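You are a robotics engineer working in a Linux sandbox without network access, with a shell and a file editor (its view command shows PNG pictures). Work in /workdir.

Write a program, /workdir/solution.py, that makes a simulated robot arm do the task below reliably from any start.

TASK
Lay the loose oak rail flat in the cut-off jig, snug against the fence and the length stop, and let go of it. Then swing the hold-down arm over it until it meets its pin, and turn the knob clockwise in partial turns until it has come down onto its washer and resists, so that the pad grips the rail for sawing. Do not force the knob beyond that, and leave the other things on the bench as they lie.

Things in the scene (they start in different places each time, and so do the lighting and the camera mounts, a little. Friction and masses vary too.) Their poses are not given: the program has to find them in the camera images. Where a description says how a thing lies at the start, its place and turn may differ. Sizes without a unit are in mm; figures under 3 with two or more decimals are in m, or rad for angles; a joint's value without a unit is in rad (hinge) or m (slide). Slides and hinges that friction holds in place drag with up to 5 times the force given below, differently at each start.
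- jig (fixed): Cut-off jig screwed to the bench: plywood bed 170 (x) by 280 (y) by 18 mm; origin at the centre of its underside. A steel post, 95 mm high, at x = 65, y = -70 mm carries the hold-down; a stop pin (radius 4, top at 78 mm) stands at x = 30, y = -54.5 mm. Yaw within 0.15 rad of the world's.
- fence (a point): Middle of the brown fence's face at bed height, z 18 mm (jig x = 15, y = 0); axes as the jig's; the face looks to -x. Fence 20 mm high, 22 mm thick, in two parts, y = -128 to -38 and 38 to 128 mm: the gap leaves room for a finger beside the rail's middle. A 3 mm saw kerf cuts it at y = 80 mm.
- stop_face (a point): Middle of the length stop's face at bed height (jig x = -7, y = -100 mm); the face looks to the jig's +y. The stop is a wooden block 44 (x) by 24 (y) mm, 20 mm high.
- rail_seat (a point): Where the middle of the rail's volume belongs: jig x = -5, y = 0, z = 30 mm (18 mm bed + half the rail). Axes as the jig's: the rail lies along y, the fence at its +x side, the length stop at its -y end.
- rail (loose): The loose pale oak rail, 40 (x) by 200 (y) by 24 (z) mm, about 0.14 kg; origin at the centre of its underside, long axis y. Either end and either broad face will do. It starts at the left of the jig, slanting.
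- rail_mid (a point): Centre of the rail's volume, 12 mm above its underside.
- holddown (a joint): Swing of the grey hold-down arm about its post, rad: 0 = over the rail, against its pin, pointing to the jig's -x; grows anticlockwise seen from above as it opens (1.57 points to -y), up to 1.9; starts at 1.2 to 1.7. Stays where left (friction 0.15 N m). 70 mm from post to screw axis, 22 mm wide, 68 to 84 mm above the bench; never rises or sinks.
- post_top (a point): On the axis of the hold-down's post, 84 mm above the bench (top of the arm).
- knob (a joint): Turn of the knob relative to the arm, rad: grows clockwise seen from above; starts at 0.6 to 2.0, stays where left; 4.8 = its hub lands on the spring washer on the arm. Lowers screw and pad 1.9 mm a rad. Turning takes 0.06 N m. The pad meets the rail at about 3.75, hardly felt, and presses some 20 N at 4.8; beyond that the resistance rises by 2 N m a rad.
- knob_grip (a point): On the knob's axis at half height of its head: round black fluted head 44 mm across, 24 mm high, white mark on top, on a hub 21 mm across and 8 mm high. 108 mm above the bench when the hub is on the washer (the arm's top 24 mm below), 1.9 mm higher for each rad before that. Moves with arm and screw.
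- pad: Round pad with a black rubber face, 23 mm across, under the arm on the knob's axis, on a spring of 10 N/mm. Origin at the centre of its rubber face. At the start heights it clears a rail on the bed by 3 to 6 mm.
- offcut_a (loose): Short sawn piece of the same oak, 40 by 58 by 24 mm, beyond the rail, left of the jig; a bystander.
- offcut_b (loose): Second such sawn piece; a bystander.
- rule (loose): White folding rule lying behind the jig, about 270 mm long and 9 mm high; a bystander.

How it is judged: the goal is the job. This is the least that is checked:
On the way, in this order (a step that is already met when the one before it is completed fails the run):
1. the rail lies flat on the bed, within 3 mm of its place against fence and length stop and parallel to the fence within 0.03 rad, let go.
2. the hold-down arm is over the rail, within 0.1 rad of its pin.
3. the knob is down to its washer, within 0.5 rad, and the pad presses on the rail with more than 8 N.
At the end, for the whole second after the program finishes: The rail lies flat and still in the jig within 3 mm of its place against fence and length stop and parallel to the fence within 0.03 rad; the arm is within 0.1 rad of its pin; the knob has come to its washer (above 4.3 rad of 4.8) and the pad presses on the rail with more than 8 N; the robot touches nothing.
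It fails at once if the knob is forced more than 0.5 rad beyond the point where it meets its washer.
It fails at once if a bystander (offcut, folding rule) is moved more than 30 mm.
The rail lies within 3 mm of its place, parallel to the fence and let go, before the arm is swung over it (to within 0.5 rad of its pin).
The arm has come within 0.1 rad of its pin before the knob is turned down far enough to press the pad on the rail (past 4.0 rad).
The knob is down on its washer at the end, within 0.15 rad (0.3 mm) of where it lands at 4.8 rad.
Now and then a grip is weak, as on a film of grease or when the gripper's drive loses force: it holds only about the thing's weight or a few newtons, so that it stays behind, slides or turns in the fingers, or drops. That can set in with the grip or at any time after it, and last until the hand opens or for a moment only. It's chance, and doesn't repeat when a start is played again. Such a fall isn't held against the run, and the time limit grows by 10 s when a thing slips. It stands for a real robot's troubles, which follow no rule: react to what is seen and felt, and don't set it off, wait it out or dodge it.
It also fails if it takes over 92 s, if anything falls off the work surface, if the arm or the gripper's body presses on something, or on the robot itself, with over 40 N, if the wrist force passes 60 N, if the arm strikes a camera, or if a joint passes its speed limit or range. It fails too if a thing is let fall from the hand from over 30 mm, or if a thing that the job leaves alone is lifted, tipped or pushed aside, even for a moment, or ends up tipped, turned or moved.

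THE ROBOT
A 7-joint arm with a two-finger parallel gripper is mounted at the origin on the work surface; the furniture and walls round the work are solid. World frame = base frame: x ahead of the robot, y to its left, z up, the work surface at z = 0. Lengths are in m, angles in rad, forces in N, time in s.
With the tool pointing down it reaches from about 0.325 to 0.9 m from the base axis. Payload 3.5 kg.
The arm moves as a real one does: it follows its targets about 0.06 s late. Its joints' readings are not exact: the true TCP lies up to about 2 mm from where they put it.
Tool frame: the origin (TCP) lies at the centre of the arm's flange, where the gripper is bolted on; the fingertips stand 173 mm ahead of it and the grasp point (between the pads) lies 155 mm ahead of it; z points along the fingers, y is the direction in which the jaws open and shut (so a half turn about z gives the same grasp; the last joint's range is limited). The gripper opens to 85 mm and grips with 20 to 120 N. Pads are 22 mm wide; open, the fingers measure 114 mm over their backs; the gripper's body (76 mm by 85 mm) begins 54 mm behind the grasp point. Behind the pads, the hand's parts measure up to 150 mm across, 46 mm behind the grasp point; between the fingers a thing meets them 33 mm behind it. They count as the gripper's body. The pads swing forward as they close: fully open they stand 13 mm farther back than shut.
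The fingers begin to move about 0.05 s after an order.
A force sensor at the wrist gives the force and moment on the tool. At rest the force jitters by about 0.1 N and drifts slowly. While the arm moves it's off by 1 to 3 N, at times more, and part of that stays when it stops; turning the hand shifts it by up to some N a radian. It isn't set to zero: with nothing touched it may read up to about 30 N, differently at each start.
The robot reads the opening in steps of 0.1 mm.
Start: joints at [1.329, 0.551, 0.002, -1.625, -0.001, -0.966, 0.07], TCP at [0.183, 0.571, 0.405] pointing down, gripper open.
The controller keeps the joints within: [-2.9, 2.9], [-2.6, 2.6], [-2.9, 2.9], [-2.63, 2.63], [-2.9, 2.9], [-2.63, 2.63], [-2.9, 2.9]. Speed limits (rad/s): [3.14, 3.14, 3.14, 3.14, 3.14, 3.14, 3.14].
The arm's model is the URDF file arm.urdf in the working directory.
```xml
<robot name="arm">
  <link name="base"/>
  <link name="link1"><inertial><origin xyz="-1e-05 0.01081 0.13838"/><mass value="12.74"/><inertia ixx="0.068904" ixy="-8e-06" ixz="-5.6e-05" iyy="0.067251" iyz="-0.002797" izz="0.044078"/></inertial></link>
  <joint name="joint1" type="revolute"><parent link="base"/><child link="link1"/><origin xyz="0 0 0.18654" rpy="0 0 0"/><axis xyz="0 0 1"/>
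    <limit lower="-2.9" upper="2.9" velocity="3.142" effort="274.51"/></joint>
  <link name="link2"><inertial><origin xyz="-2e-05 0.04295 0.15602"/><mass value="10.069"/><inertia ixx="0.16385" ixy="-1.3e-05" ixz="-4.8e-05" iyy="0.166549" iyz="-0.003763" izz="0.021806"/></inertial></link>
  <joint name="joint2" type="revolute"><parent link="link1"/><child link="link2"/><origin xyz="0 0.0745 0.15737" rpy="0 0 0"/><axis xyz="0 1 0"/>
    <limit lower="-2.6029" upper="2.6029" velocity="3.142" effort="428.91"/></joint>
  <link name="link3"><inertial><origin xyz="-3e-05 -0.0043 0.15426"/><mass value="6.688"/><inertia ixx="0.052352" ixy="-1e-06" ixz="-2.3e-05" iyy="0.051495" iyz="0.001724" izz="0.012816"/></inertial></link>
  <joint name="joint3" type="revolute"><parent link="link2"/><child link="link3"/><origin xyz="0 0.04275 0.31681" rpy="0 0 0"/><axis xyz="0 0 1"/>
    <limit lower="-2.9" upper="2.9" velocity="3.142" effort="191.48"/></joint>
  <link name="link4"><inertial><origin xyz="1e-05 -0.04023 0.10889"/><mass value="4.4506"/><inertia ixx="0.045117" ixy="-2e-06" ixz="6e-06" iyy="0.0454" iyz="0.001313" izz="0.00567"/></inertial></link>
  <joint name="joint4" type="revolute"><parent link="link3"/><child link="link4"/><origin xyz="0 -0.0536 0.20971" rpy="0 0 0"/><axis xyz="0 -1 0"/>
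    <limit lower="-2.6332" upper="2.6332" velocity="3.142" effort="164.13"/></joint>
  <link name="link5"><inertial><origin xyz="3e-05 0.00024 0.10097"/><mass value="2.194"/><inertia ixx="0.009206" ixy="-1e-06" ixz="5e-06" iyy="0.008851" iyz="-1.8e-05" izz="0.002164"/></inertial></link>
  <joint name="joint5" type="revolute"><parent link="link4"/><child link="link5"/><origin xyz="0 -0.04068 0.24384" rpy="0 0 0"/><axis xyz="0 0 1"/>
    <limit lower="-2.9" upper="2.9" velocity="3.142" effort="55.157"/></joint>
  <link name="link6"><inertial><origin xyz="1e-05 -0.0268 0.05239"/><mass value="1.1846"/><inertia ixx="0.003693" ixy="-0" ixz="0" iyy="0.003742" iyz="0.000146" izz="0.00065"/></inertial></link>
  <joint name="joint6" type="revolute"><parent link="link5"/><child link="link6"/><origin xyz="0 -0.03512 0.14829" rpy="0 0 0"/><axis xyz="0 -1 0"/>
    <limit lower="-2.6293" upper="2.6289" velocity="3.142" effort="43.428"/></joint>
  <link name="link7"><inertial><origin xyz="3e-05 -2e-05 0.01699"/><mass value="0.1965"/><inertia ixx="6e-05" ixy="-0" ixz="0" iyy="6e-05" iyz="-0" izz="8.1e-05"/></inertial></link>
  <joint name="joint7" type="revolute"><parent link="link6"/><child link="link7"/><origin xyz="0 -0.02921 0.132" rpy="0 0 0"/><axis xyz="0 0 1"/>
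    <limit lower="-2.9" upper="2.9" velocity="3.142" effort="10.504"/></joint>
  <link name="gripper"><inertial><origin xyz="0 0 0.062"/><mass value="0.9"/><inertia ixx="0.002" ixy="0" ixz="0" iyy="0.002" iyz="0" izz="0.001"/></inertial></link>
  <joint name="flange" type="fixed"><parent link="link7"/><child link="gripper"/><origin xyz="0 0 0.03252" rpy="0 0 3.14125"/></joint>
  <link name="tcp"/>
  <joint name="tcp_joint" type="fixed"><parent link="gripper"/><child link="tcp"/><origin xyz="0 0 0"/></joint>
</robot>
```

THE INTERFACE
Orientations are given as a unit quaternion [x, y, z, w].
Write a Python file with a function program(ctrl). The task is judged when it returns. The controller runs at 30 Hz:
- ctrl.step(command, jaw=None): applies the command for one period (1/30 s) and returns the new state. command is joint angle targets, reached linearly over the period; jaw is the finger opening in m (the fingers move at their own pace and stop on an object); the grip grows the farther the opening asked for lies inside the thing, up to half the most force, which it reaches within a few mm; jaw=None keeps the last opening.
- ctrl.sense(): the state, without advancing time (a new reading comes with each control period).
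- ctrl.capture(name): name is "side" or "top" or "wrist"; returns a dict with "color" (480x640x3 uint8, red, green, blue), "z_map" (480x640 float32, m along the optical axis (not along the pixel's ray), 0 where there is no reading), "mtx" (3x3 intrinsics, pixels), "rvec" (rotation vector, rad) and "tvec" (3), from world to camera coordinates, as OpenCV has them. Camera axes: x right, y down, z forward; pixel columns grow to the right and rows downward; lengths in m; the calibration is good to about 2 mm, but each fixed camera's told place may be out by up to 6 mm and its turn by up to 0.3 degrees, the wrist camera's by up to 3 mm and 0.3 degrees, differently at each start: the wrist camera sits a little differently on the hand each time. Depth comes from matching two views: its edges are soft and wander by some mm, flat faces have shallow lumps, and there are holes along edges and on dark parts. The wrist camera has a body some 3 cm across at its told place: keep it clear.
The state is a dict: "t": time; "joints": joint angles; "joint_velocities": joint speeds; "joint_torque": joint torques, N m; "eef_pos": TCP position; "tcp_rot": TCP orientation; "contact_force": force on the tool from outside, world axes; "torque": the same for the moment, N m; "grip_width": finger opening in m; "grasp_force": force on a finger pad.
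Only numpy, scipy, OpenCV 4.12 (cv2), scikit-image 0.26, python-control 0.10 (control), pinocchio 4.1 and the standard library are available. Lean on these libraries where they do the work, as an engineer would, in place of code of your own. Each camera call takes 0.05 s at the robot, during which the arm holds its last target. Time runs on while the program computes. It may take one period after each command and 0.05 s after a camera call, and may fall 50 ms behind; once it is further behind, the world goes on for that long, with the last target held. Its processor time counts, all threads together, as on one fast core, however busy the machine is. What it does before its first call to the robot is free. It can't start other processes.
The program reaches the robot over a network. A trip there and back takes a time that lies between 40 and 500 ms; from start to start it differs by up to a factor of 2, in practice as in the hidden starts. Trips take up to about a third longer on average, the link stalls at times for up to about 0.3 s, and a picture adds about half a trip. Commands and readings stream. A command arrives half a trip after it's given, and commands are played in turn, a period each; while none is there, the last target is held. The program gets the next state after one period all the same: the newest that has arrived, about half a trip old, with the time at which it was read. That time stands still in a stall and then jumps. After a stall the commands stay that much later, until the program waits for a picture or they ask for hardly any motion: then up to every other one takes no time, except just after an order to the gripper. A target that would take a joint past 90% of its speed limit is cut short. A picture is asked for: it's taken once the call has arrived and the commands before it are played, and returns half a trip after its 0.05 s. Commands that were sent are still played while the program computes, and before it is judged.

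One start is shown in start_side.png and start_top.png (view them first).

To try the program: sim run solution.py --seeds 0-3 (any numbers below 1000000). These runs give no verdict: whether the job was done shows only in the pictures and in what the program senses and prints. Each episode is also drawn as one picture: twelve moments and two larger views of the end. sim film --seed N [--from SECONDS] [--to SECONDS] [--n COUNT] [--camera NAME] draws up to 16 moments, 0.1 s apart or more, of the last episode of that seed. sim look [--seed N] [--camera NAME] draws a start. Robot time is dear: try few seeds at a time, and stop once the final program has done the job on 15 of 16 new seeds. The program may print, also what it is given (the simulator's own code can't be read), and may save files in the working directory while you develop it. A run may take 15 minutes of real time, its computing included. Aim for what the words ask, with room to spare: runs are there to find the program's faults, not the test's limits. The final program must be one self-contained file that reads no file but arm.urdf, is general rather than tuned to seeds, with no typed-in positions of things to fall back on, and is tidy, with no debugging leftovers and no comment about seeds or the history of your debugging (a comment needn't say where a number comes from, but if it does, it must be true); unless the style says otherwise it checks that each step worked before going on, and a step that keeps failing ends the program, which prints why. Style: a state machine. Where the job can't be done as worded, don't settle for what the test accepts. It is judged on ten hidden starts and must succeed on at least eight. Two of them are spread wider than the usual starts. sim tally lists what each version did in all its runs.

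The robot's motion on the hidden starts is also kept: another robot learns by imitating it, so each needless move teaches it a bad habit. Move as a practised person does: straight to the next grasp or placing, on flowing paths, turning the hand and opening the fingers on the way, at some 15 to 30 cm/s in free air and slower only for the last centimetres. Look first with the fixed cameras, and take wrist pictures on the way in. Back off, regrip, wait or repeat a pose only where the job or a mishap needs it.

View /workdir/start_side.png

View /workdir/start_top.png

```bash
cd /workdir; ls -la; cat arm.urdf | head -50; sim --help; sim run --help; sim look --help; sim film --help; nproc; which python python3; python3 -c "import numpy, scipy, cv2, pinocchio; print(numpy.__version__, scipy.__version__)"
```

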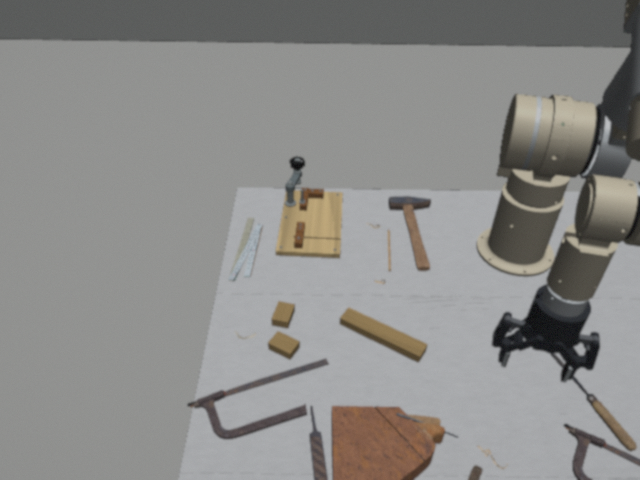

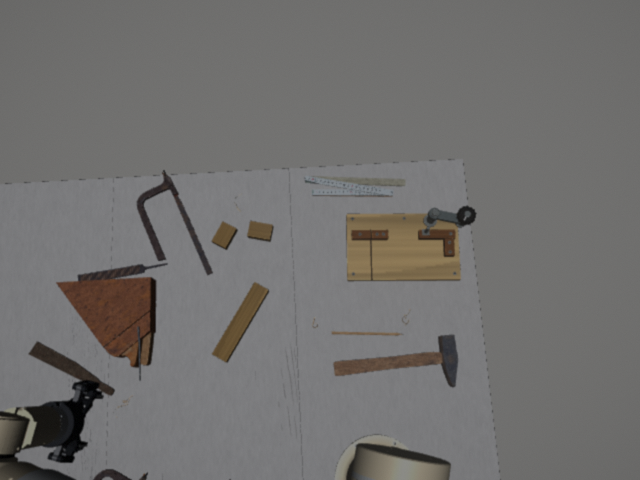

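```text
total 696
drwxr-xr-x  3 agent agent   4096 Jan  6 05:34 .
drwxr-xr-x 23 root  root    4096 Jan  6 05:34 ..
-rw-r--r--  1 agent agent   3485 Jan  1  1970 arm.urdf
drwxr-xr-x  2 agent agent   4096 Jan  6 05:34 pics
-rw-r--r--  1 agent agent 373557 Jan  1  1970 start_side.png
-rw-r--r--  1 agent agent 316183 Jan  1  1970 start_top.png
<robot name="arm">
  <link name="base"/>
  <link name="link1"><inertial><origin xyz="-1e-05 0.01081 0.13838"/><mass value="12.74"/><inertia ixx="0.068904" ixy="-8e-06" ixz="-5.6e-05" iyy="0.067251" iyz="-0.002797" izz="0.044078"/></inertial></link>
  <joint name="joint1" type="revolute"><parent link="base"/><child link="link1"/><origin xyz="0 0 0.18654" rpy="0 0 0"/><axis xyz="0 0 1"/>
    <limit lower="-2.9" upper="2.9" velocity="3.142" effort="274.51"/></joint>
  <link name="link2"><inertial><origin xyz="-2e-05 0.04295 0.15602"/><mass value="10.069"/><inertia ixx="0.16385" ixy="-1.3e-05" ixz="-4.8e-05" iyy="0.166549" iyz="-0.003763" izz="0.021806"/></inertial></link>
  <joint name="joint2" type="revolute"><parent link="link1"/><child link="link2"/><origin xyz="0 0.0745 0.15737" rpy="0 0 0"/><axis xyz="0 1 0"/>
    <limit lower="-2.6029" upper="2.6029" velocity="3.142" effort="428.91"/></joint>
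  <link name="link3"><inertial><origin xyz="-3e-05 -0.0043 0.15426"/><mass value="6.688"/><inertia ixx="0.052352" ixy="-1e-06" ixz="-2.3e-05" iyy="0.051495" iyz="0.001724" izz="0.012816"/></inertial></link>
  <joint name="joint3" type="revolute"><parent link="link2"/><child link="link3"/><origin xyz="0 0.04275 0.31681" rpy="0 0 0"/><axis xyz="0 0 1"/>
    <limit lower="-2.9" upper="2.9" velocity="3.142" effort="191.48"/></joint>
  <link name="link4"><inertial><origin xyz="1e-05 -0.04023 0.10889"/><mass value="4.4506"/><inertia ixx="0.045117" ixy="-2e-06" ixz="6e-06" iyy="0.0454" iyz="0.001313" izz="0.00567"/></inertial></link>
  <joint name="joint4" type="revolute"><parent link="link3"/><child link="link4"/><origin xyz="0 -0.0536 0.20971" rpy="0 0 0"/><axis xyz="0 -1 0"/>
    <limit lower="-2.6332" upper="2.6332" velocity="3.142" effort="164.13"/></joint>
  <link name="link5"><inertial><origin xyz="3e-05 0.00024 0.10097"/><mass value="2.194"/><inertia ixx="0.009206" ixy="-1e-06" ixz="5e-06" iyy="0.008851" iyz="-1.8e-05" izz="0.002164"/></inertial></link>
  <joint name="joint5" type="revolute"><parent link="link4"/><child link="link5"/><origin xyz="0 -0.04068 0.24384" rpy="0 0 0"/><axis xyz="0 0 1"/>
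    <limit lower="-2.9" upper="2.9" velocity="3.142" effort="55.157"/></joint>
  <link name="link6"><inertial><origin xyz="1e-05 -0.0268 0.05239"/><mass value="1.1846"/><inertia ixx="0.003693" ixy="-0" ixz="0" iyy="0.003742" iyz="0.000146" izz="0.00065"/></inertial></link>
  <joint name="joint6" type="revolute"><parent link="link5"/><child link="link6"/><origin xyz="0 -0.03512 0.14829" rpy="0 0 0"/><axis xyz="0 -1 0"/>
    <limit lower="-2.6293" upper="2.6289" velocity="3.142" effort="43.428"/></joint>
  <link name="link7"><inertial><origin xyz="3e-05 -2e-05 0.01699"/><mass value="0.1965"/><inertia ixx="6e-05" ixy="-0" ixz="0" iyy="6e-05" iyz="-0" izz="8.1e-05"/></inertial></link>
  <joint name="joint7" type="revolute"><parent link="link6"/><child link="link7"/><origin xyz="0 -0.02921 0.132" rpy="0 0 0"/><axis xyz="0 0 1"/>
    <limit lower="-2.9" upper="2.9" velocity="3.142" effort="10.504"/></joint>
  <link name="gripper"><inertial><origin xyz="0 0 0.062"/><mass value="0.9"/><inertia ixx="0.002" ixy="0" ixz="0" iyy="0.002" iyz="0" izz="0.001"/></inertial></link>
  <joint name="flange" type="fixed"><parent link="link7"/><child link="gripper"/><origin xyz="0 0 0.03252" rpy="0 0 3.14125"/></joint>
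  <link name="tcp"/>
  <joint name="tcp_joint" type="fixed"><parent link="gripper"/><child link="tcp"/><origin xyz="0 0 0"/></joint>
</robot>usage: sim [-h] {run,look,film,tally} ...

positional arguments:
  {run,look,film,tally}

options:
  -h, --help            show this help message and exit
usage: sim run [-h] [--seeds SEEDS] [--film] program

positional arguments:
  program

options:
  -h, --help     show this help message and exit
  --seeds SEEDS
  --film
usage: sim look [-h] [--seed SEED] [--camera CAMERA]

options:
  -h, --help       show this help message and exit
  --seed SEED
  --camera CAMERA
usage: sim film [-h] [--seed SEED] [--from START] [--to STOP] [--n N]
                [--camera CAMERA]

options:
  -h, --help       show this help message and exit
  --seed SEED
  --from START
  --to STOP
  --n N
  --camera CAMERA
4
/bin/python
/bin/python3
2.3.5 1.16.1
```

```bash
cd /workdir; mkdir -p dev data; cat > dev/grab.py <<'E'
import numpy as np, pickle, time, os
def program(ctrl):
    s=ctrl.sense(); print(s)
    d={'s':s}
    for n in ('top','side','wrist'):
        d[n]=ctrl.capture(n); print(n, ctrl.sense()['t'])
    for n in ('top','side','wrist'):
        d[n+'2']=ctrl.capture(n)
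    k=len(os.listdir('/workdir/data'))
    pickle.dump(d,open('/workdir/data/g%d_%d.pkl'%(k,os.getpid()),'wb'))
    for n in ('top','side','wrist'): print(d[n]['mtx'],d[n]['rvec'],d[n]['tvec'])
E
time sim run dev/grab.py --seeds 0-1; ls data pics
```

```text
seed 0: ran (2.01 s)
  peaks (forces smoothed over 0.04 s; joint_speed as a share of its limit): {'wrist_N': 0.31, 'joint_speed': 0.0}
  printed:
    {'t': 0.0, 'joints': array([ 1.32878292e+00,  5.60191198e-01,  3.19448354e-03, -1.62997264e+00,
            3.06650096e-05, -9.65487157e-01,  7.03040789e-02]), 'joint_velocities': array([-2.69736908e-03, -2.93427757e-03, -2.78704858e-03,  3.85776818e-04,
           -4.70692187e-04,  2.47765409e-03, -9.69079627e-05]), 'joint_torque': array([-1.95790562e-02, -6.62725369e+01, -5.67336801e+00,  1.70025115e+01,
           -1.19890917e+00, -8.11059288e-02,  1.94938479e-02]), 'eef_pos': array([0.18178702, 0.57021985, 0.39754059]), 'tcp_rot': array([ 0.80755724,  0.5897467 , -0.0059273 ,  0.00387313]), 'contact_force': array([  7.78734395,  15.08799125, -25.28008509]), 'torque': array([ 0.38489572, -0.47539265, -0.16775027]), 'grasp_force': 0.0, 'grip_width': 0.085422}
    top 0.1
    side 0.2167
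    wrist 0.3333
    [[572.46658703   0.         329.4810514 ]
     [  0.         572.46658703 254.60296487]
     [  0.           0.           1.        ]] [ 2.10593284 -2.1148306   0.22585702] [0.11012802 0.53236421 1.29743991]
    [[547.72072939   0.         314.80371948]
     [  0.         547.72072939 248.11609898]
     [  0.           0.           1.        ]] [ 0.05873289  2.82822316 -1.35025109] [0.50223572 0.00854282 1.46080832]
    [[481.08815589   0.         315.7901928 ]
     [  0.         481.08815589 234.98475848]
     [  0.           0.           1.        ]] [-2.81784671  0.43987827  0.06484505] [0.00120218 0.53369223 0.54343717]
seed 1: ran (2.07 s)
  peaks (forces smoothed over 0.04 s; joint_speed as a share of its limit): {'wrist_N': 0.31, 'joint_speed': 0.0}
  printed:
    {'t': 0.0, 'joints': array([ 1.32878503e+00,  5.60193128e-01,  3.19154564e-03, -1.62997474e+00,
            3.12601113e-05, -9.65481585e-01,  7.02999150e-02]), 'joint_velocities': array([-0.00255447, -0.00257137, -0.00092266,  0.00123116, -0.00034803,
            0.0017359 ,  0.00018306]), 'joint_torque': array([-1.67506753e-02, -6.62514911e+01, -5.66325050e+00,  1.70275642e+01,
           -1.18016180e+00, -7.30228519e-02,  1.91643266e-02]), 'eef_pos': array([0.18178705, 0.57021971, 0.39753898]), 'tcp_rot': array([ 0.80755624,  0.58974809, -0.00592638,  0.00387303]), 'contact_force': array([  2.28020259, -14.29775336,  -6.51648959]), 'torque': array([-0.16047515,  0.03837578, -0.16257668]), 'grasp_force': 0.0, 'grip_width': 0.085422}
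    top 0.1
    side 0.2333
    wrist 0.3583
    [[572.46658703   0.         329.4810514 ]
     [  0.         572.46658703 254.60296487]
     [  0.           0.           1.        ]] [ 2.10544487 -2.14516813  0.2049367 ] [0.10010795 0.49811799 1.30615103]
    [[547.72072939   0.         314.80371948]
     [  0.         547.72072939 248.11609898]
     [  0.           0.           1.        ]] [ 0.07911046  2.82768249 -1.32731862] [ 4.98034037e-01 -1.28003697e-04  1.48733514e+00]
    [[481.08815589   0.         315.7901928 ]
     [  0.         481.08815589 234.98475848]
     [  0.           0.           1.        ]] [-2.81784584  0.43984189  0.06485453] [0.00120503 0.53369078 0.54343372]
2 run
data:
g0_920.pkl
g1_919.pkl

pics:

real	0m5.050s
user	0m0.027s
sys	0m0.000s
```

```bash
cd /workdir; cat > dev/view.py <<'E'
import numpy as np, pickle, cv2, sys, glob
from scipy.spatial.transform import Rotation as Ro
def cloud(c):
    K=c['mtx'];z=c['z_map'];v,u=np.mgrid[:480,:640]
    P=np.dstack([(u-K[0,2])/K[0,0]*z,(v-K[1,2])/K[1,1]*z,z])
    R=cv2.Rodrigues(np.array(c['rvec'],float))[0]
    return (P-np.array(c['tvec']).ravel())@R
def hm(c,lo=-0.01,hi=0.06):
    P=cloud(c);h=np.clip((P[...,2]-lo)/(hi-lo),0,1)
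    im=cv2.applyColorMap((h*255).astype(np.uint8),cv2.COLORMAP_TURBO);im[c['z_map']==0]=0
    return im
if __name__=='__main__':
    d=pickle.load(open(sorted(glob.glob('data/g*'))[0],'rb'))
    rows=[]
    for n in('top','side','wrist'):
        rows.append(np.hstack([d[n]['color'][...,::-1],hm(d[n])]))
        R=cv2.Rodrigues(np.array(d[n]['rvec'],float))[0]; C=-R.T@d[n]['tvec']; print(n,C)
    cv2.imwrite('pics/a.png',np.vstack(rows))
    Rt=Ro.from_quat(d['s']['tcp_rot']).as_matrix()
    print(Rt.T@(C-d['s']['eef_pos']), Rt.T@R.T,Rt)
    c=d['top']
    cv2.imwrite('pics/b.png',np.vstack([cv2.resize(x[140:380,180:500],None,fx=3,fy=3,interpolation=cv2.INTER_CUBIC) for x in (c['color'][...,::-1],hm(c))]))
E
python dev/view.py; for s in 2 3 4 5; do sim look --seed $s --camera top; done
```

View /workdir/pics/a.png

View /workdir/pics/b.png

```text
top [0.2482769  0.11049936 1.38023137]
side [0.53445629 1.11145262 0.93021729]
wrist [0.20237642 0.6362832  0.36652459]
[ 0.06962739 -0.00047221  0.03003472] [[-4.51414094e-04 -9.61531643e-01 -2.74693823e-01]
 [ 9.99999666e-01 -6.21095678e-04  5.30733464e-04]
 [-6.80928166e-04 -2.74693491e-01  9.61531602e-01]] [[ 3.04327396e-01  9.52554349e-01 -5.00493365e-03]
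 [ 9.52462520e-01 -3.04367659e-01 -1.32467673e-02]
 [-1.41416057e-02 -7.35657535e-04 -9.99899732e-01]]
picture: /workdir/pics/look_1.png
picture: /workdir/pics/look_2.png
picture: /workdir/pics/look_3.png
picture: /workdir/pics/look_4.png
```

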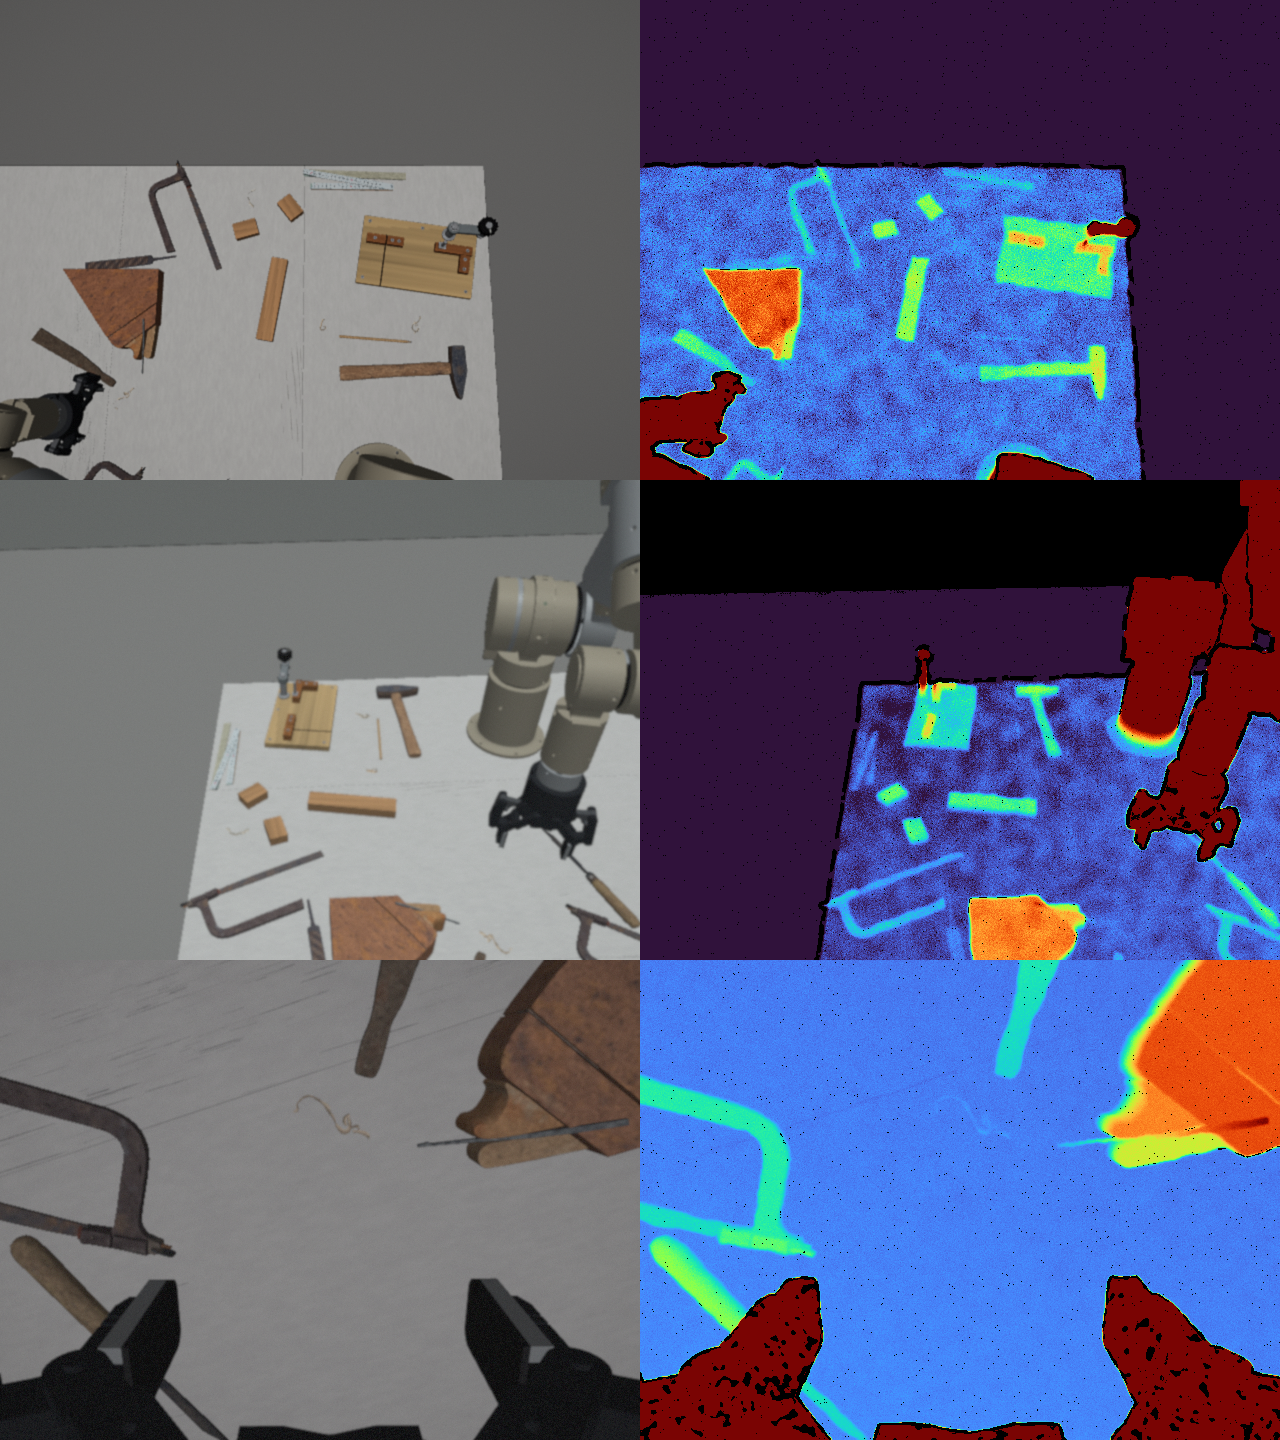

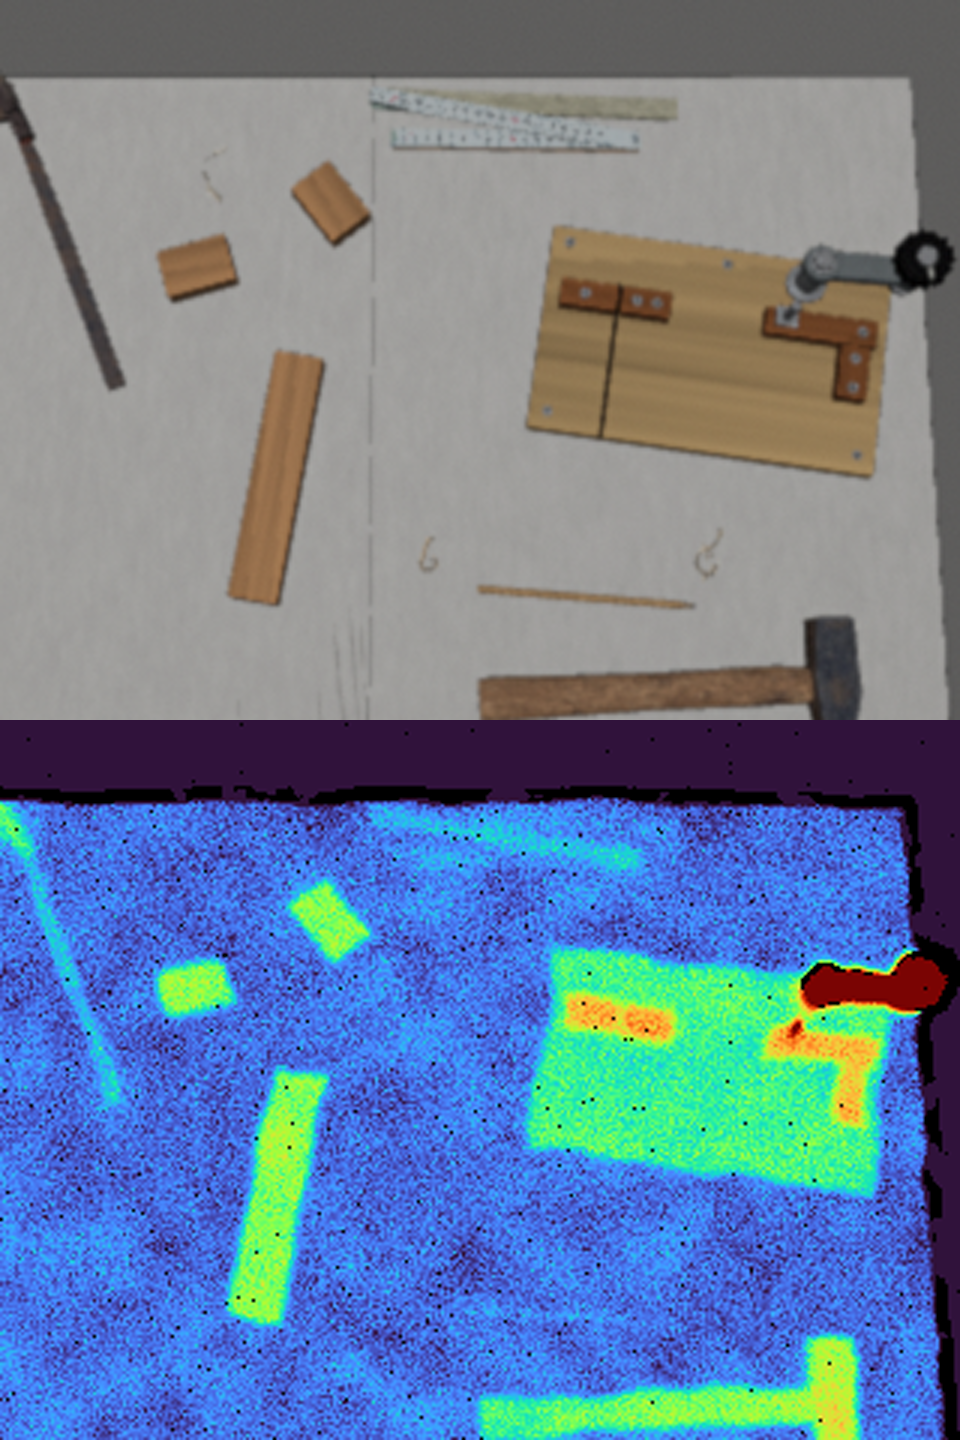

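```bash
cd /workdir; for s in 6 7 8 9 10; do sim look --seed $s --camera top; done; python -c "
import cv2,numpy as np
im=[cv2.imread('pics/look_%d.png'%i) for i in range(1,10)];print(im[0].shape)
im=[cv2.resize(i,(640,480)) for i in im]
cv2.imwrite('pics/a.png',np.vstack([np.hstack([x[100:440] for x in im[i:i+3]]) for i in (0,3,6)]))"
```

View /workdir/pics/a.png

```text
picture: /workdir/pics/look_5.png
picture: /workdir/pics/look_6.png
picture: /workdir/pics/look_7.png
picture: /workdir/pics/look_8.png
picture: /workdir/pics/look_9.png
(480, 640, 3)
```

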